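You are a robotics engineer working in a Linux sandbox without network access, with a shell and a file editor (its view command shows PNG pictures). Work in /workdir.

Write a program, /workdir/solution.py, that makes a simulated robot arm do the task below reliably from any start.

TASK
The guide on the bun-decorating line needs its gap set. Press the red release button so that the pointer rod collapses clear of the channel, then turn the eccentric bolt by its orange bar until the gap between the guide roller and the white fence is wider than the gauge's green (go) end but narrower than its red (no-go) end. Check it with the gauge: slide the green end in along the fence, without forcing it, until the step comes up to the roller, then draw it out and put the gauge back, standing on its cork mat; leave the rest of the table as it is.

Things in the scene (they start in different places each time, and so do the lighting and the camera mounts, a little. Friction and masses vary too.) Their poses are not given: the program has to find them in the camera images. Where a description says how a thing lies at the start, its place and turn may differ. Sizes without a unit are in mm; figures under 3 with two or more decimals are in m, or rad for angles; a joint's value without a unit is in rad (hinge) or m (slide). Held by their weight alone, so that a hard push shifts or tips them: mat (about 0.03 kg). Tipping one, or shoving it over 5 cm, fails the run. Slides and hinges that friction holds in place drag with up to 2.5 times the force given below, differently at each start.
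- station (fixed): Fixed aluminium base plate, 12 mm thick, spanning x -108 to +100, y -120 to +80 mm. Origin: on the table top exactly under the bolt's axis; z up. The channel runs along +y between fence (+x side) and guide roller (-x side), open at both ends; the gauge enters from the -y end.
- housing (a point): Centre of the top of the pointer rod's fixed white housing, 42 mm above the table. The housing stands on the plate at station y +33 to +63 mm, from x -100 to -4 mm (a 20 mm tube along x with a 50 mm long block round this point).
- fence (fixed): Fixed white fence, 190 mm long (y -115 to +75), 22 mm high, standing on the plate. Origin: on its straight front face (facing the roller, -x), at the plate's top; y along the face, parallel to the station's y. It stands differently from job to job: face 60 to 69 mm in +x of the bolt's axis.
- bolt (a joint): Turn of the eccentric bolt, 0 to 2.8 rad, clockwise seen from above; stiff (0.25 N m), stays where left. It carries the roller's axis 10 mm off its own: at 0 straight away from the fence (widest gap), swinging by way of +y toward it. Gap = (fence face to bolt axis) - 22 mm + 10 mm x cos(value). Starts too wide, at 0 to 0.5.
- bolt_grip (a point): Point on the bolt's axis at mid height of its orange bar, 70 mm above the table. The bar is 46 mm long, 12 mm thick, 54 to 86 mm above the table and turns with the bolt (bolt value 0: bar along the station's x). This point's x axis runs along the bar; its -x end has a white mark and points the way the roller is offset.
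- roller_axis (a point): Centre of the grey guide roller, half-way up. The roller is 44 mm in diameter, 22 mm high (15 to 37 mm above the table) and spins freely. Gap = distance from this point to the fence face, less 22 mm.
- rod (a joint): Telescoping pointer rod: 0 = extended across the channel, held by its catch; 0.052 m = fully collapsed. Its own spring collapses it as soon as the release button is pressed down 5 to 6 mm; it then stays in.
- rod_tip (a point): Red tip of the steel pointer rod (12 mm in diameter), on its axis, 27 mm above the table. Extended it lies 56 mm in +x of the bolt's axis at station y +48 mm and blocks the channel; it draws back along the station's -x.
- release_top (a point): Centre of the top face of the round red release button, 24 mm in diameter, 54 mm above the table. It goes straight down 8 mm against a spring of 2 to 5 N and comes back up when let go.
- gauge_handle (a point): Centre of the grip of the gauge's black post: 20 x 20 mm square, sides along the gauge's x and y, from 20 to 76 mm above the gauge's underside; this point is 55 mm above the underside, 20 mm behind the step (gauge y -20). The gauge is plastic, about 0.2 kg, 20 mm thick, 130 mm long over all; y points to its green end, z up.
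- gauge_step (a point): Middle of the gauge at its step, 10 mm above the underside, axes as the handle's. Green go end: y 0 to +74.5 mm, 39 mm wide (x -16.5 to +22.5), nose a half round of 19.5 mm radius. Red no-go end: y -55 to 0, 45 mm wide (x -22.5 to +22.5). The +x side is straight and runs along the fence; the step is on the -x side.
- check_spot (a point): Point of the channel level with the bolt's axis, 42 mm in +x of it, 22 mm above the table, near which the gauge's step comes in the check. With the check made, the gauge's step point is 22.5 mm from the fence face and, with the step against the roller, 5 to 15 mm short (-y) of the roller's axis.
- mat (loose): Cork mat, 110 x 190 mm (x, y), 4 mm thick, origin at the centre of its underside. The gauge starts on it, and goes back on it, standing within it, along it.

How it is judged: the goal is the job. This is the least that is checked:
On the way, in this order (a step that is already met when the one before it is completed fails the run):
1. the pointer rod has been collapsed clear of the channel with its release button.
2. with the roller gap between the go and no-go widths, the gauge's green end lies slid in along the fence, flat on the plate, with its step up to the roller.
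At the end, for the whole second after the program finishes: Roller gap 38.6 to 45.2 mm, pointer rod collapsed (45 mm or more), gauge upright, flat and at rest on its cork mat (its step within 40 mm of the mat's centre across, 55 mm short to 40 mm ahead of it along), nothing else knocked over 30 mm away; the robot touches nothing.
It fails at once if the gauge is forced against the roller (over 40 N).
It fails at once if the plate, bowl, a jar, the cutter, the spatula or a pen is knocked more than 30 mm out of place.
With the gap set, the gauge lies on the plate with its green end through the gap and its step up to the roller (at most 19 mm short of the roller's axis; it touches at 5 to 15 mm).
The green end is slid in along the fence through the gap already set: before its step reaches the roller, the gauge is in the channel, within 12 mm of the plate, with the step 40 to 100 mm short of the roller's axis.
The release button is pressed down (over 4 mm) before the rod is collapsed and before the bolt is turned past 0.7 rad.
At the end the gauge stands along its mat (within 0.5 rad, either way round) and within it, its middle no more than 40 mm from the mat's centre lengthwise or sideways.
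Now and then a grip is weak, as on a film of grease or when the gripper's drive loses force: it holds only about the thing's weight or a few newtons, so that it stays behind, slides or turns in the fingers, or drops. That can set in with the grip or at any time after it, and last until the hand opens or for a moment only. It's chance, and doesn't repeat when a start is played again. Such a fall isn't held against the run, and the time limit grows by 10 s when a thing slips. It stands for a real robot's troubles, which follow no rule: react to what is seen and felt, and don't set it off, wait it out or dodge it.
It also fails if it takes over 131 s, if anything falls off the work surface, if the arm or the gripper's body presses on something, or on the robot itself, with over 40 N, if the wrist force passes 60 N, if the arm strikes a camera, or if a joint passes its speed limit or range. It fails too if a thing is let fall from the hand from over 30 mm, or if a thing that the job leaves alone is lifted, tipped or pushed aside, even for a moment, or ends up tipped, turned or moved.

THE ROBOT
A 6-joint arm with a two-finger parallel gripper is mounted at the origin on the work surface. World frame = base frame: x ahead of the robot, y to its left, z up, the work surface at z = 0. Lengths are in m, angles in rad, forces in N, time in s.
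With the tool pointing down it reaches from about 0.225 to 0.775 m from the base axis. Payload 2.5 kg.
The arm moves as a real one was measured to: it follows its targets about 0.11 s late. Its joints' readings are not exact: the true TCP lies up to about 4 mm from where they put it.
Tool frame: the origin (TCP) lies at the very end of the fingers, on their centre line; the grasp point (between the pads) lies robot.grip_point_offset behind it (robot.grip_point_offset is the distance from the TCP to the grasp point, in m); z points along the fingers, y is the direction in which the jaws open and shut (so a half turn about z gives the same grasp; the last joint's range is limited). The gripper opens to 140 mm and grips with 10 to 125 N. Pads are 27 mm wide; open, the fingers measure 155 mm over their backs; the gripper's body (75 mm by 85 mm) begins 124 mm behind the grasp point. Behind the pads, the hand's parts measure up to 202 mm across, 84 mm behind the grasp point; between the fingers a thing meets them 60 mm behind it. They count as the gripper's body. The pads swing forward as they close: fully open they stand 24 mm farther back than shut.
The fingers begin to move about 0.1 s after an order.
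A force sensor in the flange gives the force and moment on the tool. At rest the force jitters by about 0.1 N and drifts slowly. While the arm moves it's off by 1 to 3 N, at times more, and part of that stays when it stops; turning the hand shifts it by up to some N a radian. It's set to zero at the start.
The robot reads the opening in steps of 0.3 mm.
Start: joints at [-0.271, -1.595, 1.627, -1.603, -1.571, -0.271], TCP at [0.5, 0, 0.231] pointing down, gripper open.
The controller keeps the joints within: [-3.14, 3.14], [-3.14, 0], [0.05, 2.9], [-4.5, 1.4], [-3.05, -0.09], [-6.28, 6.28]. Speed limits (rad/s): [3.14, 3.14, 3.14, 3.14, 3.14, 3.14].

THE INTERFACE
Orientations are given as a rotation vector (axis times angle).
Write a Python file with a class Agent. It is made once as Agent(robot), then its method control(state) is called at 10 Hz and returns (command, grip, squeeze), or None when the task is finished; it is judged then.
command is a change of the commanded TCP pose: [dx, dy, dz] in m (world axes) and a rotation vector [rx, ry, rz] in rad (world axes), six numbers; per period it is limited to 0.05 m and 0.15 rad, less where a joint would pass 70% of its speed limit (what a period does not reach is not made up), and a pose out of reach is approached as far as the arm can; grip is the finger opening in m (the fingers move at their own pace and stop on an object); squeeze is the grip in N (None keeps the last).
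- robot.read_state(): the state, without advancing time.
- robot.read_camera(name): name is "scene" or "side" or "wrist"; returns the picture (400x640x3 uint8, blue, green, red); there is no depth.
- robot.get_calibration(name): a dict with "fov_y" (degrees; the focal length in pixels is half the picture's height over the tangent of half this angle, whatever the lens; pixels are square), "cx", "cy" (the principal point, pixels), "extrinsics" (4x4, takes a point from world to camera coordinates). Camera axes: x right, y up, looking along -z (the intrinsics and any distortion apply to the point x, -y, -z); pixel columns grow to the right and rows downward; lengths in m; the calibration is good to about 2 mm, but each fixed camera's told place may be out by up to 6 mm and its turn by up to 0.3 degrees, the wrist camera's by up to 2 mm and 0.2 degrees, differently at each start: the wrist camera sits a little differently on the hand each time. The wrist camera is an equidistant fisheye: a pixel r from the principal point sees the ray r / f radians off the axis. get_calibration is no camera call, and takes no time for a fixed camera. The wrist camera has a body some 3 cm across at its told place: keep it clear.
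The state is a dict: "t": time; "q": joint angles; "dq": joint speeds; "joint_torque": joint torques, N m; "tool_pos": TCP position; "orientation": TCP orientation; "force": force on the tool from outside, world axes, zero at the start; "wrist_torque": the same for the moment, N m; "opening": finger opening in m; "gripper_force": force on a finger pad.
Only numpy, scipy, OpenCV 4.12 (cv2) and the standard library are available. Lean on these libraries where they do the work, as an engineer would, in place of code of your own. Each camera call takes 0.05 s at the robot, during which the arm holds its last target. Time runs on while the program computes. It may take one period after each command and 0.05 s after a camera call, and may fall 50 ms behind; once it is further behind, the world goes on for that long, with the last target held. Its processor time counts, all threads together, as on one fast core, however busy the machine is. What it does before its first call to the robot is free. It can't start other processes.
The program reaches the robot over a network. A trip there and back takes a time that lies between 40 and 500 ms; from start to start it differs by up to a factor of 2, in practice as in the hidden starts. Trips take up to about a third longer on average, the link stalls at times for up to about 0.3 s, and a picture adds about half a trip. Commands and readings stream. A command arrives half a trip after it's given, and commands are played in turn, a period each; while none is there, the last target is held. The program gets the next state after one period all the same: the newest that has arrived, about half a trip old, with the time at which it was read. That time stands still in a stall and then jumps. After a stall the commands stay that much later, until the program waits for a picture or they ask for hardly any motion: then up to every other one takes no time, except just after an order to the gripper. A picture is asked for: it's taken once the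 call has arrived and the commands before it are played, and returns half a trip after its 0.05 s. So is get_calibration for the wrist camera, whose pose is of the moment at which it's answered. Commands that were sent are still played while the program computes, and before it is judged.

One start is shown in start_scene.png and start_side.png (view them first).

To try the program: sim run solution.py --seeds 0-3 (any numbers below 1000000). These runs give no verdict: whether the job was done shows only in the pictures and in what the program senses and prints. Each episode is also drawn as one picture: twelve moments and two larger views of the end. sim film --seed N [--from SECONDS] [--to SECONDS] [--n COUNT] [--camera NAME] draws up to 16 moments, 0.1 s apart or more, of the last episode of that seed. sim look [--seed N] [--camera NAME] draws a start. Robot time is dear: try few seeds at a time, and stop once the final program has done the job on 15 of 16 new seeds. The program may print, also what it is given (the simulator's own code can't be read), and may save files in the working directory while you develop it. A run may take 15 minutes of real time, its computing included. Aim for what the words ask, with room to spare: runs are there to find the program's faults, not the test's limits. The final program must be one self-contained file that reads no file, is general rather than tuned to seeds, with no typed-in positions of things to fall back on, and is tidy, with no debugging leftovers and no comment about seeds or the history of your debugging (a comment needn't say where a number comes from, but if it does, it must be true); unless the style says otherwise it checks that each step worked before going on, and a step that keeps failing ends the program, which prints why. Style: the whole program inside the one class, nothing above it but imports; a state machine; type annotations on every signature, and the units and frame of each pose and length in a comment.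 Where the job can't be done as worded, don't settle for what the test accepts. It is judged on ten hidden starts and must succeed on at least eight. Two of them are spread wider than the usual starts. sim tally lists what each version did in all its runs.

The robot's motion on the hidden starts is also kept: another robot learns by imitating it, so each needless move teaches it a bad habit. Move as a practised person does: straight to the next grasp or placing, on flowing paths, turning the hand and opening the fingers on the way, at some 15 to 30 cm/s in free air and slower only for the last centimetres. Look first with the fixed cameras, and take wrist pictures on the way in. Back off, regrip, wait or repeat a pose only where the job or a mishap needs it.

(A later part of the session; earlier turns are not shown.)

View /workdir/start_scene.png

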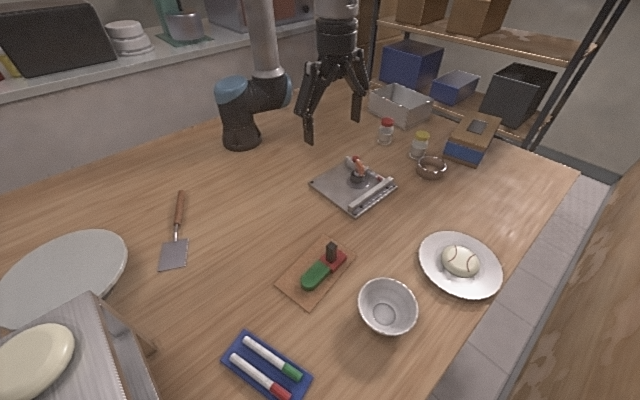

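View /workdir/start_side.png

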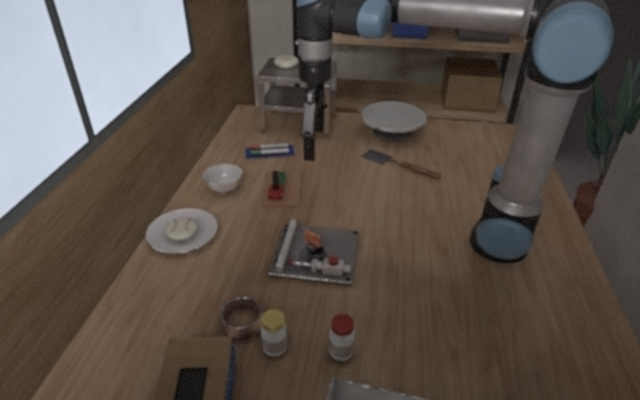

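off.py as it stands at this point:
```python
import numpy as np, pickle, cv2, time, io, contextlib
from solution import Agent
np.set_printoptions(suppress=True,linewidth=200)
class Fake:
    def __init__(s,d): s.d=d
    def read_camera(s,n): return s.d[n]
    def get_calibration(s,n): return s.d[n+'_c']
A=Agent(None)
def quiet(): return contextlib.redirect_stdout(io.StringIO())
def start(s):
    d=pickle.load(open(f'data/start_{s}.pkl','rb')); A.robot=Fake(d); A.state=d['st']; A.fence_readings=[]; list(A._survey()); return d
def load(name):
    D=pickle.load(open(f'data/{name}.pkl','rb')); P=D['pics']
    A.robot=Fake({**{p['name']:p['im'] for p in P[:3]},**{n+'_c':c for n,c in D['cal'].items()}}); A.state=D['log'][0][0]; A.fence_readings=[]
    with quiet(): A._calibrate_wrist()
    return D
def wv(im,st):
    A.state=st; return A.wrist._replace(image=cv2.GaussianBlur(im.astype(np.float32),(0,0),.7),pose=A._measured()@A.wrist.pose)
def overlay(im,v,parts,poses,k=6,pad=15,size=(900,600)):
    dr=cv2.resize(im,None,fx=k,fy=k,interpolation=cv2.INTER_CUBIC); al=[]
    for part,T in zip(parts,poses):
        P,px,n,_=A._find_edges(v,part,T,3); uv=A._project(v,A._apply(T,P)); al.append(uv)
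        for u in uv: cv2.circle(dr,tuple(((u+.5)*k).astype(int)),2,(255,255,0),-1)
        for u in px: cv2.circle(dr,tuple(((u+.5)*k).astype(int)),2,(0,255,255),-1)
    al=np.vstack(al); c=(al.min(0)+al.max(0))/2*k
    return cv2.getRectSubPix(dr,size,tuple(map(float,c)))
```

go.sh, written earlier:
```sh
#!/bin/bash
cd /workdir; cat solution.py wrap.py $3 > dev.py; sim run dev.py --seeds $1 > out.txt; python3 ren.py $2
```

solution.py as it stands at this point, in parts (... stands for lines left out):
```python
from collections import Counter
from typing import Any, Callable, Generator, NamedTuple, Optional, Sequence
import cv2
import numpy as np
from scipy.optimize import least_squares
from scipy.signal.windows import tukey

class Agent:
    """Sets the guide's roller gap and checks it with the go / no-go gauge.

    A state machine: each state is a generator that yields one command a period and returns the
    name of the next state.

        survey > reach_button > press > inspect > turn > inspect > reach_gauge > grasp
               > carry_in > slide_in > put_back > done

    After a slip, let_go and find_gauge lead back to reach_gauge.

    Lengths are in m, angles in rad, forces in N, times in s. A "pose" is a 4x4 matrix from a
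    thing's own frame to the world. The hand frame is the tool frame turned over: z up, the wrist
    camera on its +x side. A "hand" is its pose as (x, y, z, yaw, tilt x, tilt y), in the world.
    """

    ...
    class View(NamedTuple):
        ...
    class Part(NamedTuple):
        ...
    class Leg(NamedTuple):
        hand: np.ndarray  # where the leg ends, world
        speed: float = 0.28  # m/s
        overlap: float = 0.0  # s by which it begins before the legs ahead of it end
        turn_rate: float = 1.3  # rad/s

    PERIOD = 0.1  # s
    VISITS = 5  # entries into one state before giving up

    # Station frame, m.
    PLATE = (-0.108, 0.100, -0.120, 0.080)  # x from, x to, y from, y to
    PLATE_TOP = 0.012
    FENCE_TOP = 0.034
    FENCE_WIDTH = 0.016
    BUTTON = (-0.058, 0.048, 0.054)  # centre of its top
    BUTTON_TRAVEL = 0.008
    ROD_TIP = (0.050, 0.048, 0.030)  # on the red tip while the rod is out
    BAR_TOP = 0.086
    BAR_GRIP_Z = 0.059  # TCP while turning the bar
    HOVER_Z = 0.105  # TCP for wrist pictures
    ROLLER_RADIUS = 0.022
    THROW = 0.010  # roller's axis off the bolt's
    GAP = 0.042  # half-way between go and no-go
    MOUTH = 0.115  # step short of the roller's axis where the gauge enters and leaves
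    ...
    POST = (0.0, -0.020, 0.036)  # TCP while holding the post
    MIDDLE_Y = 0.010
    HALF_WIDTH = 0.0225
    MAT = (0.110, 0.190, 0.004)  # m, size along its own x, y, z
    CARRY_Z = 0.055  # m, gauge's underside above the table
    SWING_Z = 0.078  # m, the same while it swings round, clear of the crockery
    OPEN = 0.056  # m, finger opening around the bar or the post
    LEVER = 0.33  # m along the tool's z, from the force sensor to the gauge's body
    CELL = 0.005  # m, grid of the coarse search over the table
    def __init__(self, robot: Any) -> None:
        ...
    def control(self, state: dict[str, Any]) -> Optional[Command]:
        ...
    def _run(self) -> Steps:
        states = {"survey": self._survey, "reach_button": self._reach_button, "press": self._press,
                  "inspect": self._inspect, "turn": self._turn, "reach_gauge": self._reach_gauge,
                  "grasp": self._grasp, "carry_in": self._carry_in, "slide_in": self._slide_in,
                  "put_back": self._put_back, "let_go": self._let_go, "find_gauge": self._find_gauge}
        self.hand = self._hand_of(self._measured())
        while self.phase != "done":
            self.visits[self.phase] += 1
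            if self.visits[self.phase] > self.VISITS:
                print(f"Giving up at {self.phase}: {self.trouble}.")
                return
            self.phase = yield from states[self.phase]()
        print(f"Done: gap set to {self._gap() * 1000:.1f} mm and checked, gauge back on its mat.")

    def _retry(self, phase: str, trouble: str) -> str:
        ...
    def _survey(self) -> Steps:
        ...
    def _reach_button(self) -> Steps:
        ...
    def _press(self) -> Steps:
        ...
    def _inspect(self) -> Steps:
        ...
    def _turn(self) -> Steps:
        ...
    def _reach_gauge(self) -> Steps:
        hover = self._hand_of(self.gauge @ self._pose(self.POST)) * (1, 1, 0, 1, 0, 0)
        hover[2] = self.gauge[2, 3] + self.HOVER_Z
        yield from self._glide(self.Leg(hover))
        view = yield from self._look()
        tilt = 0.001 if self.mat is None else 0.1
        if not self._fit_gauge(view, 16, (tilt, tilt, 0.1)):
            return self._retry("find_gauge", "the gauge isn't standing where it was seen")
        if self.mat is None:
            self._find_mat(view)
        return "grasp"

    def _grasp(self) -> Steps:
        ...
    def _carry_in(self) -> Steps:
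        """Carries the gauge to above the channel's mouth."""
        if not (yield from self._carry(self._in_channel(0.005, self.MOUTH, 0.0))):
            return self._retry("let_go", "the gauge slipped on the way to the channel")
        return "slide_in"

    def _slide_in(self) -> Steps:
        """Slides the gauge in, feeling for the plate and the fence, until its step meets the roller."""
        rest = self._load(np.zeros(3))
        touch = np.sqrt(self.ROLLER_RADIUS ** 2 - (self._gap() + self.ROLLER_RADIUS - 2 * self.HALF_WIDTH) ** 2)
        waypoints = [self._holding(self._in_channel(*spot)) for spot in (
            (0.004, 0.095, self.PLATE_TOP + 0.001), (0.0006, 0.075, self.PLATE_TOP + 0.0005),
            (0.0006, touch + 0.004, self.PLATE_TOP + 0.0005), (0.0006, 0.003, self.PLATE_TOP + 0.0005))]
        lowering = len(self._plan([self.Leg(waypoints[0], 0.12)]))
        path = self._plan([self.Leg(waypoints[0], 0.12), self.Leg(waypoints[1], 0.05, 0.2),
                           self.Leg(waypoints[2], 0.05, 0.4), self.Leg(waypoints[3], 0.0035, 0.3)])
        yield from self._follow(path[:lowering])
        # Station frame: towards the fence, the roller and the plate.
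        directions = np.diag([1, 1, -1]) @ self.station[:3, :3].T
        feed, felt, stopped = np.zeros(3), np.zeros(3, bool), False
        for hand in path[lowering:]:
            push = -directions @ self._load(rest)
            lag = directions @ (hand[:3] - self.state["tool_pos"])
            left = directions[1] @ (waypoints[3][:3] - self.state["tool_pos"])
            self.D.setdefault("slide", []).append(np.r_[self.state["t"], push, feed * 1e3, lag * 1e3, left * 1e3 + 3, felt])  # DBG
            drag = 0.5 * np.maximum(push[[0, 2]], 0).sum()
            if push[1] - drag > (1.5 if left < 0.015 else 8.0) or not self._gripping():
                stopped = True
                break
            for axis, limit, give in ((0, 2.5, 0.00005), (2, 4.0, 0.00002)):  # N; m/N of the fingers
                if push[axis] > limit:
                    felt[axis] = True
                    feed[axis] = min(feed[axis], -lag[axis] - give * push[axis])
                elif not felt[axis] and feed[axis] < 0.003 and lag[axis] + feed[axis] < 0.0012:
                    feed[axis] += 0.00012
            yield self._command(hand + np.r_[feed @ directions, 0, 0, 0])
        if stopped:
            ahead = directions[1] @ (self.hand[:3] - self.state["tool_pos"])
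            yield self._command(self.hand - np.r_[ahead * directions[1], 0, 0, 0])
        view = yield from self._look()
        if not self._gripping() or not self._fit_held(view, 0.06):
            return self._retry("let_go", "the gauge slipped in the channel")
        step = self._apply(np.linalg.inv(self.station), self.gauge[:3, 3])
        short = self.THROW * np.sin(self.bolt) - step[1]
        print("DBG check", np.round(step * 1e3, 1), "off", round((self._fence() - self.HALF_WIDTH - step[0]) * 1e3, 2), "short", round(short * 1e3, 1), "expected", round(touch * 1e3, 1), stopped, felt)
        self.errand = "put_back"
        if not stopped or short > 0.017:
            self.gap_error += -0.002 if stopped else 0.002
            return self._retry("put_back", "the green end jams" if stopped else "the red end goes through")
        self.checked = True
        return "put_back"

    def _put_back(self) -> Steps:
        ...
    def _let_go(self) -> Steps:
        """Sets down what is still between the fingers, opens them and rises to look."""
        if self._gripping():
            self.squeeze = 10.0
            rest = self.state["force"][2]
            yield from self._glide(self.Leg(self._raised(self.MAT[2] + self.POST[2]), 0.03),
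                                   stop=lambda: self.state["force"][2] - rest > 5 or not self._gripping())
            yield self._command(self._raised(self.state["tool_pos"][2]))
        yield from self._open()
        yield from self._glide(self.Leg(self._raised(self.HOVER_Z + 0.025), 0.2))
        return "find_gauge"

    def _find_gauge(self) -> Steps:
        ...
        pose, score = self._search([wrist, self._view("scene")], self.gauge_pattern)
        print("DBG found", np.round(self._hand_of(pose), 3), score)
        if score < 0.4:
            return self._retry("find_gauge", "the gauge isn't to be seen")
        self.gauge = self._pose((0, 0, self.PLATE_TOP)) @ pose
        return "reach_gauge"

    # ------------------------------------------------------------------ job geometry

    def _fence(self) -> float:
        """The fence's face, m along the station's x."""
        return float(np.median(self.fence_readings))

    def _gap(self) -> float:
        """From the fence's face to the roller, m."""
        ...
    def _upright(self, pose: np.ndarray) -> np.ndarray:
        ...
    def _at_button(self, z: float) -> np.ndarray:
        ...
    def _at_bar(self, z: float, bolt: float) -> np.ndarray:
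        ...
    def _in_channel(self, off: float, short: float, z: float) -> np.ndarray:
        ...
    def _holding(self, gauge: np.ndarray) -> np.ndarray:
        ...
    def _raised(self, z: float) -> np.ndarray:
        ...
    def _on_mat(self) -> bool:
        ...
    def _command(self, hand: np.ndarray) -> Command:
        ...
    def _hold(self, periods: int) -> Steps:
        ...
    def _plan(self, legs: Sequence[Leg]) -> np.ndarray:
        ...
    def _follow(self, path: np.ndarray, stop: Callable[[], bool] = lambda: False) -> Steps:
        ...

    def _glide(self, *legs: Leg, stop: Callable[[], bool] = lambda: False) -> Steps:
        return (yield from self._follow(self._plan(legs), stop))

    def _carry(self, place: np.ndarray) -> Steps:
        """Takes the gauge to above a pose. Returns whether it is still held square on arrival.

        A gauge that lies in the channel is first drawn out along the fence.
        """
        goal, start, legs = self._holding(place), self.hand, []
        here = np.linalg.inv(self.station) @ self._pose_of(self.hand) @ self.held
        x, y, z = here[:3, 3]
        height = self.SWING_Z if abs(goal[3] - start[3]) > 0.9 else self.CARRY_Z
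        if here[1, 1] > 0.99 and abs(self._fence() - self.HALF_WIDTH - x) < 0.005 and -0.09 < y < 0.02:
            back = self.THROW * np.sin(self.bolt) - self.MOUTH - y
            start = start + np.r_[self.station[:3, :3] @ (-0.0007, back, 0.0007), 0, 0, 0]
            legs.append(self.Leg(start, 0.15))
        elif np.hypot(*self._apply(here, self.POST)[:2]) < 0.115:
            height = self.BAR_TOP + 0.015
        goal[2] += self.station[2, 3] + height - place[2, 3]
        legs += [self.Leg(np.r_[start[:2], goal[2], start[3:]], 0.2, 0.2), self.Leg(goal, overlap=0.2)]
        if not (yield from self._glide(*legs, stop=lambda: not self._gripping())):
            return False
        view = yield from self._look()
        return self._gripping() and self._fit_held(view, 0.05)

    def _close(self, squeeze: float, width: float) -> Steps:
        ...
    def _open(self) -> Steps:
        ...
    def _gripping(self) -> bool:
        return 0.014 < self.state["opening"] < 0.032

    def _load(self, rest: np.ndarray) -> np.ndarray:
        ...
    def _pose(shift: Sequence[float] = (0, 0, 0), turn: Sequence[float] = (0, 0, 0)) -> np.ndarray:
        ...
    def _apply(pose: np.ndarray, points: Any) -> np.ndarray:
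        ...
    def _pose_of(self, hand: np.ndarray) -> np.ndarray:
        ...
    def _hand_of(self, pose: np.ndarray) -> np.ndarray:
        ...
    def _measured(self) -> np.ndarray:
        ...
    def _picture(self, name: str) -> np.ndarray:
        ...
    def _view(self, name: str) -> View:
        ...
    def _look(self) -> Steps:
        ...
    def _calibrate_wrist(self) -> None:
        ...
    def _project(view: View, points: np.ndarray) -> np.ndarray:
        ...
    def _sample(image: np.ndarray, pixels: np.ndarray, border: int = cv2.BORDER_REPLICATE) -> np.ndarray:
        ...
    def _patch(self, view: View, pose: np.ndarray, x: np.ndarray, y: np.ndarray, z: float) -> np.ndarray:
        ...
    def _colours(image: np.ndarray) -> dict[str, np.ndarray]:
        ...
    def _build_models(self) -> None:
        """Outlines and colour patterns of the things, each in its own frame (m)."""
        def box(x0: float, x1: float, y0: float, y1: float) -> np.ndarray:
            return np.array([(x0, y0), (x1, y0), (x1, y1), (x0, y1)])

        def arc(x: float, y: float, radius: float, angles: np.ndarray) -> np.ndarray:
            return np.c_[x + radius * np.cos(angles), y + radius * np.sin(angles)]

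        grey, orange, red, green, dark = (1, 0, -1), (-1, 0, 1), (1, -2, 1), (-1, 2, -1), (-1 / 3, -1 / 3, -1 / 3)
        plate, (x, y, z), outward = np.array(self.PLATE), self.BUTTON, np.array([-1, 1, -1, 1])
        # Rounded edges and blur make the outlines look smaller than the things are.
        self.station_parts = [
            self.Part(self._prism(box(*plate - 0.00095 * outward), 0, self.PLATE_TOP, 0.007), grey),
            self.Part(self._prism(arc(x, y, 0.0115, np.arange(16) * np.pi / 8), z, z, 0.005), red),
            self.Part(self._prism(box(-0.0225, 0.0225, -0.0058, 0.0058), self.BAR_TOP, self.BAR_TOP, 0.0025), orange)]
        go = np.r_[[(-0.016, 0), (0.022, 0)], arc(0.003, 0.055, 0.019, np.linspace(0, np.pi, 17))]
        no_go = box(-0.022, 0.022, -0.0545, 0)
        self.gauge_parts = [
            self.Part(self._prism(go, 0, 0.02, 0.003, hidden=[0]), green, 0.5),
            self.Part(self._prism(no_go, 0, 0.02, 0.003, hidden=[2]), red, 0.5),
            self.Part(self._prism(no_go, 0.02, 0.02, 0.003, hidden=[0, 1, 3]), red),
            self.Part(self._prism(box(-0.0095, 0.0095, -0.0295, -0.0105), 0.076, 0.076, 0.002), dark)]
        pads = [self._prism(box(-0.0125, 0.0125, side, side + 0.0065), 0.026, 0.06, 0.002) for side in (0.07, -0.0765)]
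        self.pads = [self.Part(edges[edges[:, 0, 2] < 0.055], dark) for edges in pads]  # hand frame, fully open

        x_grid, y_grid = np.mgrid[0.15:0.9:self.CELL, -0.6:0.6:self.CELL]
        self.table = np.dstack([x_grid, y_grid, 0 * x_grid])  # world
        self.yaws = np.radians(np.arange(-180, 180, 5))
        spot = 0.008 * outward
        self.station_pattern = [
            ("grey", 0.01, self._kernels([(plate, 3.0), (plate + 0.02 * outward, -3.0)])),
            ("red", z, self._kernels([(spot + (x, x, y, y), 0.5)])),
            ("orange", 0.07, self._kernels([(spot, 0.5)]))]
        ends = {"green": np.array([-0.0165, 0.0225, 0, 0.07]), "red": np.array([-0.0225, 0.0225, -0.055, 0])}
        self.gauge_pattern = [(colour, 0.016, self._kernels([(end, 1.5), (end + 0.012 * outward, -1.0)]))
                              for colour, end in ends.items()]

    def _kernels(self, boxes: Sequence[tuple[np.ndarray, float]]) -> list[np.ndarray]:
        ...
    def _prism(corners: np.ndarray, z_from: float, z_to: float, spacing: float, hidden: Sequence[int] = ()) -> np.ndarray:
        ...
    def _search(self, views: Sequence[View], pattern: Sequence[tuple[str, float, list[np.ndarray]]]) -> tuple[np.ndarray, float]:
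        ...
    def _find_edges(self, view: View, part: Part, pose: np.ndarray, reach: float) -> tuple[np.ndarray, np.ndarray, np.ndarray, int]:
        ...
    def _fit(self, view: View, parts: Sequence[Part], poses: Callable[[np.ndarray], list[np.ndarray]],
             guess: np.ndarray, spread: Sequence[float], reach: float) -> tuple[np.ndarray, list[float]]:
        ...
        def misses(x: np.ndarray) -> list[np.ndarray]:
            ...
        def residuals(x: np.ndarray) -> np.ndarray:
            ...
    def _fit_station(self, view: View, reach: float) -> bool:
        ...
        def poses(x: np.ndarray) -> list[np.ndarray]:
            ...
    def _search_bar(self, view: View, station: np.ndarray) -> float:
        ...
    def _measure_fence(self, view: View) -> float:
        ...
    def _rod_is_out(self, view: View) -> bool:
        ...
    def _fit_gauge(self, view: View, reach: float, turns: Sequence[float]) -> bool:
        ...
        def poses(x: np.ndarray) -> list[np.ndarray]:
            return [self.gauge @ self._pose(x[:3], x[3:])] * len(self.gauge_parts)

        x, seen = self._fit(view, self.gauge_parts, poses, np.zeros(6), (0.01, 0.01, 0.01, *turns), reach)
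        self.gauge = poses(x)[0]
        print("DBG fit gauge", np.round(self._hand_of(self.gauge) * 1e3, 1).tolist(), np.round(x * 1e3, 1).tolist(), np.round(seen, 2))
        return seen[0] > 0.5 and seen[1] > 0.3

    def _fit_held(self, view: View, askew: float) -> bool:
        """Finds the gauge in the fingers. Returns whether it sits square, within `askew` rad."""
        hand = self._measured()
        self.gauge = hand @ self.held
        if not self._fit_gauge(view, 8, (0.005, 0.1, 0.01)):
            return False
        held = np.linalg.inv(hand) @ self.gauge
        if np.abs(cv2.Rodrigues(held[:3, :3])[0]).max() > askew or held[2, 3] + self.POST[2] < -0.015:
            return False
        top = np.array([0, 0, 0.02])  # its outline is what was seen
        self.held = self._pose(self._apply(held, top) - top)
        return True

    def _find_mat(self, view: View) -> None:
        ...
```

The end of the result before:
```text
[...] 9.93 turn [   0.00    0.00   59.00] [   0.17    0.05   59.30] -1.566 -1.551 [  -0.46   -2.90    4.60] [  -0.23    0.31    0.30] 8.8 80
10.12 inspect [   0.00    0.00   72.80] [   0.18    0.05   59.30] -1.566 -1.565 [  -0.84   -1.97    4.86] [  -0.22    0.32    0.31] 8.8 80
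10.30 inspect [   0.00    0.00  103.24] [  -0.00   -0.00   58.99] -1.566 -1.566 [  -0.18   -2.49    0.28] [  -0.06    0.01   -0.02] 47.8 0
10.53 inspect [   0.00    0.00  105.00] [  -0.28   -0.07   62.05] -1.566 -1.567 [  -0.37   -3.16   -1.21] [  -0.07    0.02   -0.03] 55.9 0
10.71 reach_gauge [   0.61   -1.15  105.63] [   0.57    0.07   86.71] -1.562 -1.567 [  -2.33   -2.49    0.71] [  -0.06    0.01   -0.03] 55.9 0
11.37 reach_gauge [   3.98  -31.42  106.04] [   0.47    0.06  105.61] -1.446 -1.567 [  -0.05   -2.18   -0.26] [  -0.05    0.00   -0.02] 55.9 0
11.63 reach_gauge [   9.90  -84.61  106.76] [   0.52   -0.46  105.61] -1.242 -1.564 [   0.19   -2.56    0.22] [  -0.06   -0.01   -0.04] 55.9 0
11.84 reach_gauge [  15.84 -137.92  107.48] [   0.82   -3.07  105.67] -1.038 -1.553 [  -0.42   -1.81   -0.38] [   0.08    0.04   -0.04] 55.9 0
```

```bash
cd /workdir; python3 - <<'E'
s=open('solution.py').read()
def rep(a,b):
    global s
    assert s.count(a)==1,(a,s.count(a)); s=s.replace(a,b)
rep("VISITS = 5 ","VISITS = 7 ")
rep('''        """Sets down what is still between the fingers, opens them and rises to look."""
        if self._gripping():
            self.squeeze = 10.0
            rest = self.state["force"][2]
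            yield from self._glide(self.Leg(self._raised(self.MAT[2] + self.POST[2]), 0.03),
                                   stop=lambda: self.state["force"][2] - rest > 5 or not self._gripping())
            yield self._command(self._raised(self.state["tool_pos"][2]))
        yield from self._open()
''','''        """Opens the fingers and rises to look for the gauge."""
        yield from self._open()
''')
rep('''        A gauge that lies in the channel is first drawn out along the fence.
''','''        A gauge that lies in the channel is first drawn out along the fence. One that arrives
        askew is lowered until it rests, in a light grip that lets it slide.
''')
rep('''        return self._gripping() and self._fit_held(view, 0.05)
''','''        if self._gripping() and not self._fit_held(view):
            self.squeeze, rest = 10.0, self.state["force"][2]
            yield from self._glide(self.Leg(self._holding(place), 0.03), stop=lambda: self.state["force"][2] - rest > 5)
            return False
        return self._gripping()
''')
rep("self._in_channel(0.005, self.MOUTH, 0.0)","self._in_channel(0.005, self.MOUTH, self.PLATE_TOP)")
rep("self._fit_held(view, 0.06)","self._fit_held(view)")
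rep("def _fit_held(self, view: View, askew: float)","def _fit_held(self, view: View)")
rep("Returns whether it sits square, within `askew` rad.","Returns whether it sits square and hasn't slid far.")
rep(".max() > askew or",".max() > 0.055 or")
rep('''        return 0.014 < self.state["opening"] < 0.032''','''        return self.state["opening"] > 0.014''')
open('solution.py','w').write(s)
E
cat > inj.py <<'E'

_Log=Agent
class Agent(_Log):
    PLAN=__PLAN__
    def control(s,st):
        out=super().control(st)
        if out is None: return out
        h=_hl.md5(s.D['pics'][0]['im'].tobytes()).hexdigest()[:6]
        s.cnt=getattr(s,'cnt',{}); s.cnt[s.phase]=s.cnt.get(s.phase,0)+1
        for k,(ph,cond,n,g) in enumerate(s.PLAN.get(h,[])):
            L=np.linalg.inv(s.station)@np.r_[s.hand[:3],1]*1e3; x,y,z=L[:3]; c=s.cnt[s.phase]; v=s._hand_of(s.station)[3]-s.hand[3]
            if k not in s.cnt and s.phase==ph and eval(cond): s.cnt[k]=n; print('INJECT',ph,st['t'],L[:3].round())
            if s.cnt.get(k,0)>0: s.cnt[k]-=1; out=(out[0],g,out[2])
        return out
E
mk(){ sed "s/__PLAN__/$1/" inj.py > inj_now.py; }
mk "{'3d3dbd':[('carry_in','y>-290',3,.03)],'02da9d':[('carry_in','y>-165',3,.03)],'fe132f':[('turn','v>0.9',40,.05),('put_back','y<-135',3,.03)],'70f204':[('put_back','c>1',14,.056)]}"
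./go.sh 1,2,4,5 d inj_now.py | cut -c1-170 | grep -v "fit station\|rod\|wrist \[\|scores"
```

```text
seed 1: stopped at 25.51 s: the force at the wrist passed 60 N (25.51 s, 1.05 s of it while the program computed)
  peaks (forces smoothed over 0.04 s; joint_speed as a share of its limit): {'wrist_N': 66.12, 'joint_speed': 0.38}
  printed:
    DBG gap 0.05157215457478875 0.0746436301511284 [0.0637, 0.0635]
    DBG turned to 1.5307856524409087
    DBG gap 0.04210753665593529 1.5100052252788738 [0.0637, 0.0635, 0.06330000000000001]
    DBG fit gauge [382.1, -359.6, 2.9, -3035.2, 0.5, -0.6] [12.9, -0.4, -1.1, -0.4, 0.6, 106.4] [1.   0.72 1.   0.92]
    DBG mat [-0.011 -0.002 -0.001 -0.06  -0.     0.   ] 0.05308453
    INJECT carry_in 18.625 [-162. -290.  114.]
    19.7 s, carry_in: the gauge slipped on the way to the channel; going to let_go.
    DBG found [ 0.57  -0.135  0.    -2.094  0.     0.   ] 1.1195034980773926
    DBG fit gauge [575.9, -143.1, -2.6, -2151.7, -204.4, 33.2] [4.1, 9.2, -14.6, 79.0, -191.5, -57.1] [0.93 0.72 0.14 0.58]
seed 2: ran (36.5 s, 1.05 s of it while the program computed)
  peaks (forces smoothed over 0.04 s; joint_speed as a share of its limit): {'wrist_N': 8.21, 'joint_speed': 0.55}
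  printed:
    DBG gap 0.05191942466736267 0.4908288724313506 [0.0651, 0.0651]
    DBG turned to 1.6810193767826436
    DBG gap 0.04212376617486317 1.6685754418767642 [0.0651, 0.0651, 0.0653]
    DBG fit gauge [471.2, -227.0, 3.6, -155.4, 0.5, 0.5] [-3.6, -2.3, -0.4, 0.4, 0.6, -68.1] [0.9  0.62 1.   0.89]
    DBG mat [ 0.002  0.005 -0.001 -0.06  -0.    -0.   ] 0.042226903
    INJECT carry_in 16.6 [  38. -157.   91.]
    17.7 s, carry_in: the gauge slipped on the way to the channel; going to let_go.
    DBG found [ 0.505 -0.035  0.    -0.087 -0.     0.   ] 1.5369665622711182
    DBG fit gauge [504.9, -36.0, 7.2, -216.1, 173.8, -15.7] [-0.1, -1.0, -4.8, 174.3, 10.8, -128.5] [1.   0.66 1.   1.  ]
    DBG fit gauge [513.4, -6.6, 53.3, -196.1, -8.9, -0.1] [0.6, 0.2, 0.4, -8.8, -2.6, 5.5] [0.74 0.56 0.43 0.72]
    DBG fit gauge [539.2, 94.7, 10.2, -199.4, -4.7, -0.0] [-0.2, -0.5, -0.2, -4.3, -1.3, 2.3] [0.74 0.56 0.43 0.64]
    DBG check [42.9 -0.4 12.1] off -0.33 short 10.4 expected 10.9 True [ True False  True]
    DBG fit gauge [471.8, -232.1, 52.5, -211.8, -8.2, 0.3] [-0.0, 0.1, -0.3, -8.3, -2.1, 3.7] [0.74 0.56 0.43 0.61]
    DBG fit gauge [471.5, -231.9, 1.6, -223.6, 20.7, 12.8] [-0.5, 0.3, -1.2, 17.4, 16.9, -8.2] [1.   0.69 1.   1.  ]
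    DBG on mat [-0.4  0.3 -1.1] 0.008 0.9997
    Done: gap set to 42.1 mm and checked, gauge back on its mat.
    FILE 02da9d
seed 4: ran (45.28 s, 1.27 s of it while the program computed)
  peaks (forces smoothed over 0.04 s; joint_speed as a share of its limit): {'wrist_N': 11.69, 'joint_speed': 0.54}
  printed:
    DBG gap 0.05209883768389441 0.49517878257938347 [0.0654, 0.06520000000000001]
    INJECT turn 9.4667 [ 0. -0. 59.]
    DBG turned to 1.3412044554042726
    DBG gap 0.05023870759892189 0.8177414984981163 [0.0654, 0.06520000000000001, 0.0654]
    11.7 s, inspect: the gap is 50.2 mm; going to turn.
    DBG turned to 0.8177414984981164
    DBG gap 0.05008269213542971 0.8253916696069828 [0.0654, 0.06520000000000001, 0.0654, 0.065]
    15.6 s, inspect: the gap is 50.1 mm; going to turn.
    DBG turned to 1.7011653064980419
    DBG gap 0.042381525460885215 1.6728206833455987 [0.0654, 0.06520000000000001, 0.0654, 0.065, 0.0655]
    DBG fit gauge [458.9, -120.5, 4.3, -39.3, 0.6, 0.5] [3.9, -0.5, 0.3, 0.6, 0.5, -39.3] [1.   0.69 1.   0.83]
    DBG mat [ 0.003  0.003 -0.001  0.03  -0.    -0.   ] 0.041190058
    DBG fit gauge [531.7, 67.9, 50.9, -202.7, -2.5, 19.6] [-0.7, 0.5, -2.1, -6.4, 18.1, 2.9] [0.72 0.56 0.36 0.64]
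    DBG fit gauge [558.6, 168.6, 9.9, -204.0, -0.5, 14.8] [-0.1, -0.4, 0.1, -3.3, 14.3, 1.6] [0.72 0.56 0.36 0.53]
    DBG check [42.7 -0.6 11.7] off 0.19 short 10.5 expected 10.4 True [ True False  True]
    INJECT put_back 32.6167 [  41. -137.   93.]
    33.6 s, put_back: the gauge slipped on the way to the mat; going to let_go.
    DBG found [ 0.52  0.03  0.    0.   -0.    0.  ] 1.4618971347808838
    DBG fit gauge [525.5, 32.0, 7.5, -108.6, 154.6, -11.0] [5.5, 2.0, -4.5, 155.1, -2.6, -108.4] [1.   0.75 1.   0.81]
    DBG fit gauge [461.9, -127.9, 52.6, -5.6, -8.2, 0.3] [0.3, 0.1, -0.4, -8.5, -0.2, 3.7] [0.72 0.56 0.36 0.5 ]
    DBG fit gauge [461.1, -127.7, 3.6, -15.3, 12.0, 21.0] [-0.6, 0.4, 0.3, 11.7, 21.2, -6.0] [0.91 0.66 1.   0.97]
    DBG on mat [-0.5  0.4  0.4] 0.006 0.9997
    Done: gap set to 42.4 mm and checked, gauge back on its mat.
    FILE fe132f
seed 5: ran (37.38 s, 1.02 s of it while the program computed)
  peaks (forces smoothed over 0.04 s; joint_speed as a share of its limit): {'wrist_N': 13.41, 'joint_speed': 0.46}
  printed:
    DBG gap 0.04927663869854083 0.18647494869057907 [0.0616, 0.0613]
    DBG turned to 1.3129486235878185
    DBG gap 0.04181174887888628 1.3375112177658173 [0.0616, 0.0613, 0.061500000000000006]
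    DBG fit gauge [454.1, -198.9, 3.5, -42.6, 0.6, 0.5] [-5.9, 1.1, -0.5, 0.5, 0.5, -42.6] [0.87 0.56 1.   1.  ]
    DBG mat [ 0.003 -0.003 -0.    -0.12  -0.     0.   ] 0.04717483
    DBG fit gauge [440.5, 139.9, 51.9, -107.5, 4.9, 11.9] [-0.9, 0.4, -1.6, 3.7, 11.9, -0.6] [0.72 0.53 0.36 0.72]
    DBG fit gauge [457.1, 241.8, 10.6, -103.4, -8.1, 13.3] [-0.1, -0.2, 0.5, -9.1, 12.1, 3.6] [0.72 0.53 0.36 0.69]
    DBG check [38.6 -1.9 12.1] off 0.41 short 11.6 expected 11.4 True [ True False  True]
    INJECT put_back 23.4667 [ 39. -27.  49.]
    25.6 s, put_back: the gauge slipped on the way to the mat; going to let_go.
    DBG found [ 0.44   0.16   0.    -0.087 -0.     0.   ] 1.359571933746338
    DBG fit gauge [446.5, 156.2, 11.6, -106.9, 5.6, 16.8] [6.8, -3.3, -0.4, 3.9, 17.3, -19.6] [1.   0.69 1.   1.  ]
    DBG fit gauge [455.3, -211.7, 51.4, -156.4, -3.2, 15.0] [-0.4, 0.1, -2.0, -5.8, 14.0, 6.2] [0.72 0.53 0.43 0.61]
    DBG fit gauge [454.8, -211.4, 2.7, -166.9, 11.5, 18.6] [-1.1, 0.4, -0.4, 8.3, 20.3, -4.3] [0.88 0.62 1.   1.  ]
    DBG on mat [-1.1  0.4 -0.3] 0.004 0.9998
    Done: gap set to 41.8 mm and checked, gauge back on its mat.
    FILE 70f204
seed 1 drawn, picture: /workdir/pics/film_30_1.png
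seed 2 drawn, picture: /workdir/pics/film_30_2.png
seed 4 drawn, picture: /workdir/pics/film_30_4.png
seed 5 drawn, picture: /workdir/pics/film_30_5.png
4 run
```

```bash
cd /workdir; sim film --seed 1 --from 18.6 --to 25.5 --n 12 --camera wrist
```

```text
picture: /workdir/pics/part_0_1.png
```

View /workdir/pics/part_0_1.png

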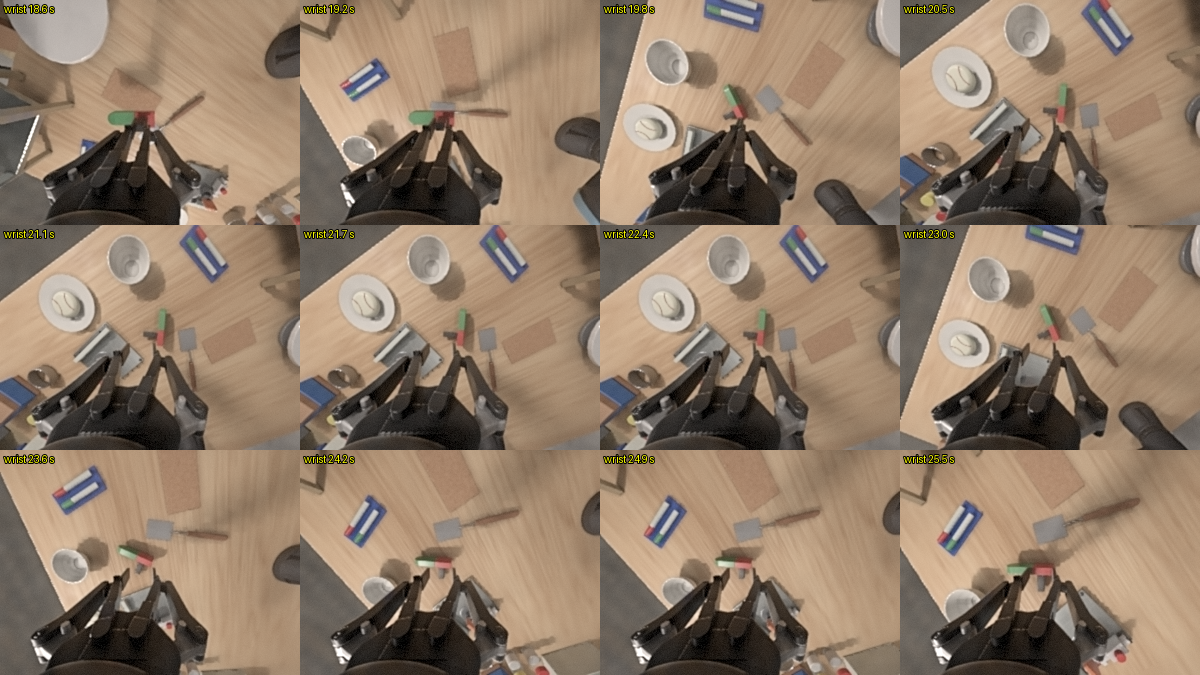

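```bash
cd /workdir; python3 - <<'E'
s=open('solution.py').read()
def rep(a,b):
    global s
    assert s.count(a)==1,(a,s.count(a)); s=s.replace(a,b)
rep("After a slip, let_go and find_gauge lead back to reach_gauge.","After a slip, let_go and find_gauge lead back to reach_gauge, and stand_up rights a gauge\n    that has fallen on its side.")
rep('''"let_go": self._let_go, "find_gauge": self._find_gauge}''','''"let_go": self._let_go, "find_gauge": self._find_gauge,
                  "stand_up": self._stand_up}''')
rep('''        tilt = 0.001 if self.mat is None else 0.1
        if not self._fit_gauge(view, 16, (tilt, tilt, 0.1)):
            return self._retry("find_gauge", "the gauge isn't standing where it was seen")
        if self.mat is None:
            self._find_mat(view)
        return "grasp"
''','''        if self.mat is not None:
            if not self._fit_fallen(view):
                return self._retry("find_gauge", "can't make out how the gauge lies")
            return "grasp" if self.gauge[2, 2] > 0.6 else "stand_up"
        if not self._fit_gauge(view, 16, (0.001, 0.001, 0.1)):
            return self._retry("find_gauge", "the gauge isn't standing where it was seen")
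        self._find_mat(view)
        return "grasp"
''')
rep('''        yield from self._glide(self.Leg(self._raised(self.HOVER_Z + 0.025), 0.2))
''','''        above = self._raised(self.HOVER_Z + 0.025)
        yield from self._glide(self.Leg(above, 0.2), self.Leg(above * (1, 1, 1, 1, 0, 0), overlap=0.3))
''')
rep('''    # ------------------------------------------------------------------ job geometry
''','''    def _stand_up(self) -> Steps:
        """Takes the lying gauge by its post and stands it on the mat with a quarter turn of the hand."""
        side = np.sign(self.gauge[2, 0])  # +1 with its +x side up
        grip = (self._pose((0, self.POST[1], 0.052), (0, side * np.pi / 3, 0))
                @ self._pose((0, 0, -0.009), (0, 0, np.pi * (side > 0))))  # hand frame to gauge frame
        hand, before = (self._hand_of(self.gauge @ grip @ self._pose((0, 0, back))) for back in (0, 0.07))
        hand[2] = max(hand[2], self.station[2, 3] + 0.012)
        above = np.r_[before[:2], self.hand[2], hand[3], 0, 0]
        yield from self._glide(self.Leg(above), self.Leg(before, 0.15, 0.3), self.Leg(hand, 0.12, 0.2))
        if not (yield from self._close(40.0, 0.020)):
            return self._retry("let_go", "the fingers didn't grip the post")
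        # The hand ends up leaning across the line from the base, where the arm has room for it.
        yaw = np.arctan2(self.mat[1, 3], self.mat[0, 3]) + side * np.pi / 2
        place = self._pose(self.mat[:3, 3] + (0, 0, 0.003), (0, 0, yaw)) @ self._pose((0, -self.MIDDLE_Y, 0))
        down = self._hand_of(place @ grip)
        height = self.HOVER_Z + 0.02
        legs = [self.Leg(np.r_[hand[:2], height, hand[3], 0, 0], 0.15), self.Leg(np.r_[down[:2], height, down[3], 0, 0], overlap=0.2),
                self.Leg(down + (0, 0, 0.02, 0, 0, 0), 0.15, 0.2, 1.0), self.Leg(down, 0.04, 0.2)]
        if not (yield from self._glide(*legs, stop=lambda: not self._gripping())):
            return self._retry("let_go", "the gauge slipped while being stood up")
        yield from self._hold(2)
        yield from self._open()
        yield from self._glide(self.Leg(self._raised(height), 0.2))
        self.gauge = place
        return "reach_gauge"

    # ------------------------------------------------------------------ job geometry
''')
rep('''            self.Part(self._prism(no_go, 0.02, 0.02, 0.003, hidden=[0, 1, 3]), red),
            self.Part(self._prism(box(-0.0095, 0.0095, -0.0295, -0.0105), 0.076, 0.076, 0.002), dark)]
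''','''            self.Part(post[post[:, 1, 2] > 0.5], dark, 0.5),  # its long edges
            self.Part(self._prism(square, 0.076, 0.076, 0.002), dark, 0.5),  # its top
            self.Part(self._prism(no_go, 0.02, 0.02, 0.003, hidden=[0, 1, 3]), red, 0.5)]  # where red meets green
''')
rep('''        no_go = box(-0.022, 0.022, -0.0545, 0)
''','''        no_go, square = box(-0.022, 0.022, -0.0545, 0), box(-0.0095, 0.0095, -0.0295, -0.0105)
        post = self._prism(square, 0.02, 0.076, 0.003)
''')
rep('''    def _fit_held(''','''    def _fit_fallen(self, view: View) -> bool:
        """Finds the pose of a gauge that may stand, lean or lie on either side."""
        centre = self._pose((0, 0, 0.01))  # of the body, below the step
        flat, tried = self._pose((*self.gauge[:2, 3], 0.018), (0, 0, self._hand_of(self.gauge)[3])), []
        for roll in (0, 0.5, -0.5, np.pi / 2, -np.pi / 2):
            self.gauge = flat @ self._pose(turn=(0, roll, 0)) @ np.linalg.inv(centre)
            fits = [self._fit_gauge(view, reach, (0.1, 0.1, 0.1)) for reach in (16, 6)][-1]
            lowest = self._apply(self.gauge, self.gauge_parts[1].edges[:, 0])[:, 2].min() - self.station[2, 3]
            tried.append((self._likeness(view) if fits and lowest > -0.008 else 0.0, self.gauge))
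            print("DBG roll", round(roll, 2), round(lowest * 1e3, 1), fits, round(self._likeness(view), 2))
        likeness, self.gauge = max(tried, key=lambda result: result[0])
        return likeness > 0.55

    def _likeness(self, view: View) -> float:
        """How well the gauge's pose explains the green, the red and the black post, from 0 to 1."""
        drawn = np.zeros(view.image.shape[:2], np.uint8)
        for label, part in enumerate(self.gauge_parts[:3], 1):
            pixels = self._project(view, self._apply(self.gauge, part.edges[:, 0]))
            cv2.fillConvexPoly(drawn, cv2.convexHull(pixels.round().astype(np.int32)), label)
        near = cv2.dilate(drawn, np.ones((31, 31), np.uint8)) > 0
        if not (drawn == 3).any():
            return 0.0
        label, pixels = drawn[near], view.image[near][None]
        colours, brightness = self._colours(pixels), pixels[0].max(axis=1)
        overlaps = [np.minimum(label == k, colours[name]).sum() / max(np.maximum(label == k, colours[name]).sum(), 1)
                    for k, name in ((1, "green"), (2, "red"))]
        dark = np.mean(brightness[label == 3] < 0.75 * np.median(view.image.max(axis=2)))
        print("DBG like", np.round([*overlaps, dark], 2))
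        return float(np.prod([*overlaps, dark]) ** (1 / 3))

    def _fit_held(''')
open('solution.py','w').write(s)
w=open('wrap.py').read()
w=w.replace("        return im\n","        _pk.dump(a.D,open('/workdir/data/live_'+_hl.md5(a.D['pics'][0]['im'].tobytes()).hexdigest()[:6]+'.pkl','wb')) if a.phase in('reach_gauge','find_gauge') and a.mat is not None else None\n        return im\n")
open('wrap.py','w').write(w)
E
cat > fallen.py <<'E'
from off import *
import sys
o=[]
for n in sys.argv[1:]:
    D=load(n)
    for p in D['pics']:
        if p['phase']=='reach_gauge':
            A.station=p['station']; A.gauge=p['gauge']; v=wv(p['im'],p['st']); f=io.StringIO()
            with contextlib.redirect_stdout(f): t=time.time(); ok=A._fit_fallen(v); t=time.time()-t; A._likeness(v)
            L=f.getvalue().splitlines()
            print(n,ok,np.round(A._hand_of(A.gauge)*1e3),L[-1][4:],round(t,2),'|',' | '.join(l[9:] for l in L if 'roll' in l))
            o.append(cv2.resize(overlay(p['im'],v,A.gauge_parts,[A.gauge]*5,size=(1100,700)),None,fx=.45,fy=.45,interpolation=cv2.INTER_AREA))
while len(o)%4: o.append(o[0]*0)
cv2.imwrite('m.png',np.vstack([np.hstack(o[i:i+4]) for i in range(0,len(o),4)]))
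E
python3 fallen.py d_2 d_4 d_5 c_6 b_0
```

```text
d_2 True [ 470. -226.    2. -170.   16.   13.] like [0.86 0.76 0.99] 0.58 | 0 2.6 True 0.86 | 0.5 0.9 True 0.64 | -0.5 -4.6 True 0.71 | 1.57 56.6 True 0.35 | -1.57 -26.9 True 0.81
d_2 True [ 505.  -36.    7. -215.  170.  -18.] like [0.94 0.74 0.9 ] 0.64 | 0 -0.9 True 0.86 | 0.5 8.1 True 0.65 | -0.5 -10.3 True 0.61 | 1.57 -3.5 True 0.53 | -1.57 22.7 False 0.32
d_4 True [ 458. -120.    3.  -51.   16.   17.] like [0.86 0.77 0.97] 0.76 | 0 3.7 True 0.86 | 0.5 -0.1 True 0.62 | -0.5 -0.7 True 0.78 | 1.57 -11.5 True 0.47 | -1.57 -0.2 True 0.47
d_4 True [ 525.   32.    7. -107.  151.  -14.] like [0.91 0.78 0.89] 0.73 | 0 0.7 True 0.85 | 0.5 -0.7 True 0.64 | -0.5 -30.2 True 0.69 | 1.57 -16.8 True 0.5 | -1.57 7.5 False 0.08
d_5 True [ 453. -198.    1.  -58.   15.   13.] like [0.87 0.78 0.97] 0.79 | 0 1.0 True 0.87 | 0.5 6.3 True 0.55 | -0.5 -7.7 True 0.74 | 1.57 -5.7 True 0.27 | -1.57 -12.4 True 0.73
d_5 True [ 447.  156.   12. -107.    6.   14.] like [0.9  0.77 0.96] 0.71 | 0 12.4 True 0.87 | 0.5 13.8 True 0.61 | -0.5 -20.4 True 0.75 | 1.57 6.8 True 0.54 | -1.57 -9.5 False 0.36
c_6 True [ 432. -189.    2.  293.   18.   20.] like [0.89 0.78 0.95] 0.79 | 0 2.6 True 0.87 | 0.5 5.5 True 0.62 | -0.5 -5.5 True 0.71 | 1.57 29.7 True 0.43 | -1.57 2.1 True 0.52
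c_6 True [ 432. -189.    2.  308.   17.   22.] like [0.89 0.78 0.95] 0.57 | 0 2.7 True 0.87 | 0.5 6.6 True 0.62 | -0.5 -4.6 True 0.7 | 1.57 19.9 True 0.36 | -1.57 5.2 True 0.48
c_6 True [ 432. -189.    3.  308.   11.   20.] like [0.9  0.77 0.95] 0.74 | 0 3.5 True 0.87 | 0.5 9.1 True 0.6 | -0.5 -10.1 True 0.72 | 1.57 30.0 True 0.38 | -1.57 -7.6 True 0.53
b_0 True [  480.  -118.     3. -3683.    -1.    -3.] like [0.85 0.78 0.94] 0.57 | 0 4.2 True 0.85 | 0.5 -5.9 True 0.56 | -0.5 1.9 True 0.83 | 1.57 18.2 True 0.32 | -1.57 5.2 False 0.49
b_0 True [  480.  -118.     4. -3681.     1.    -4.] like [0.89 0.78 0.92] 0.57 | 0 4.5 True 0.86 | 0.5 -5.0 True 0.56 | -0.5 1.8 True 0.84 | 1.57 21.6 True 0.31 | -1.57 3.8 True 0.47
```

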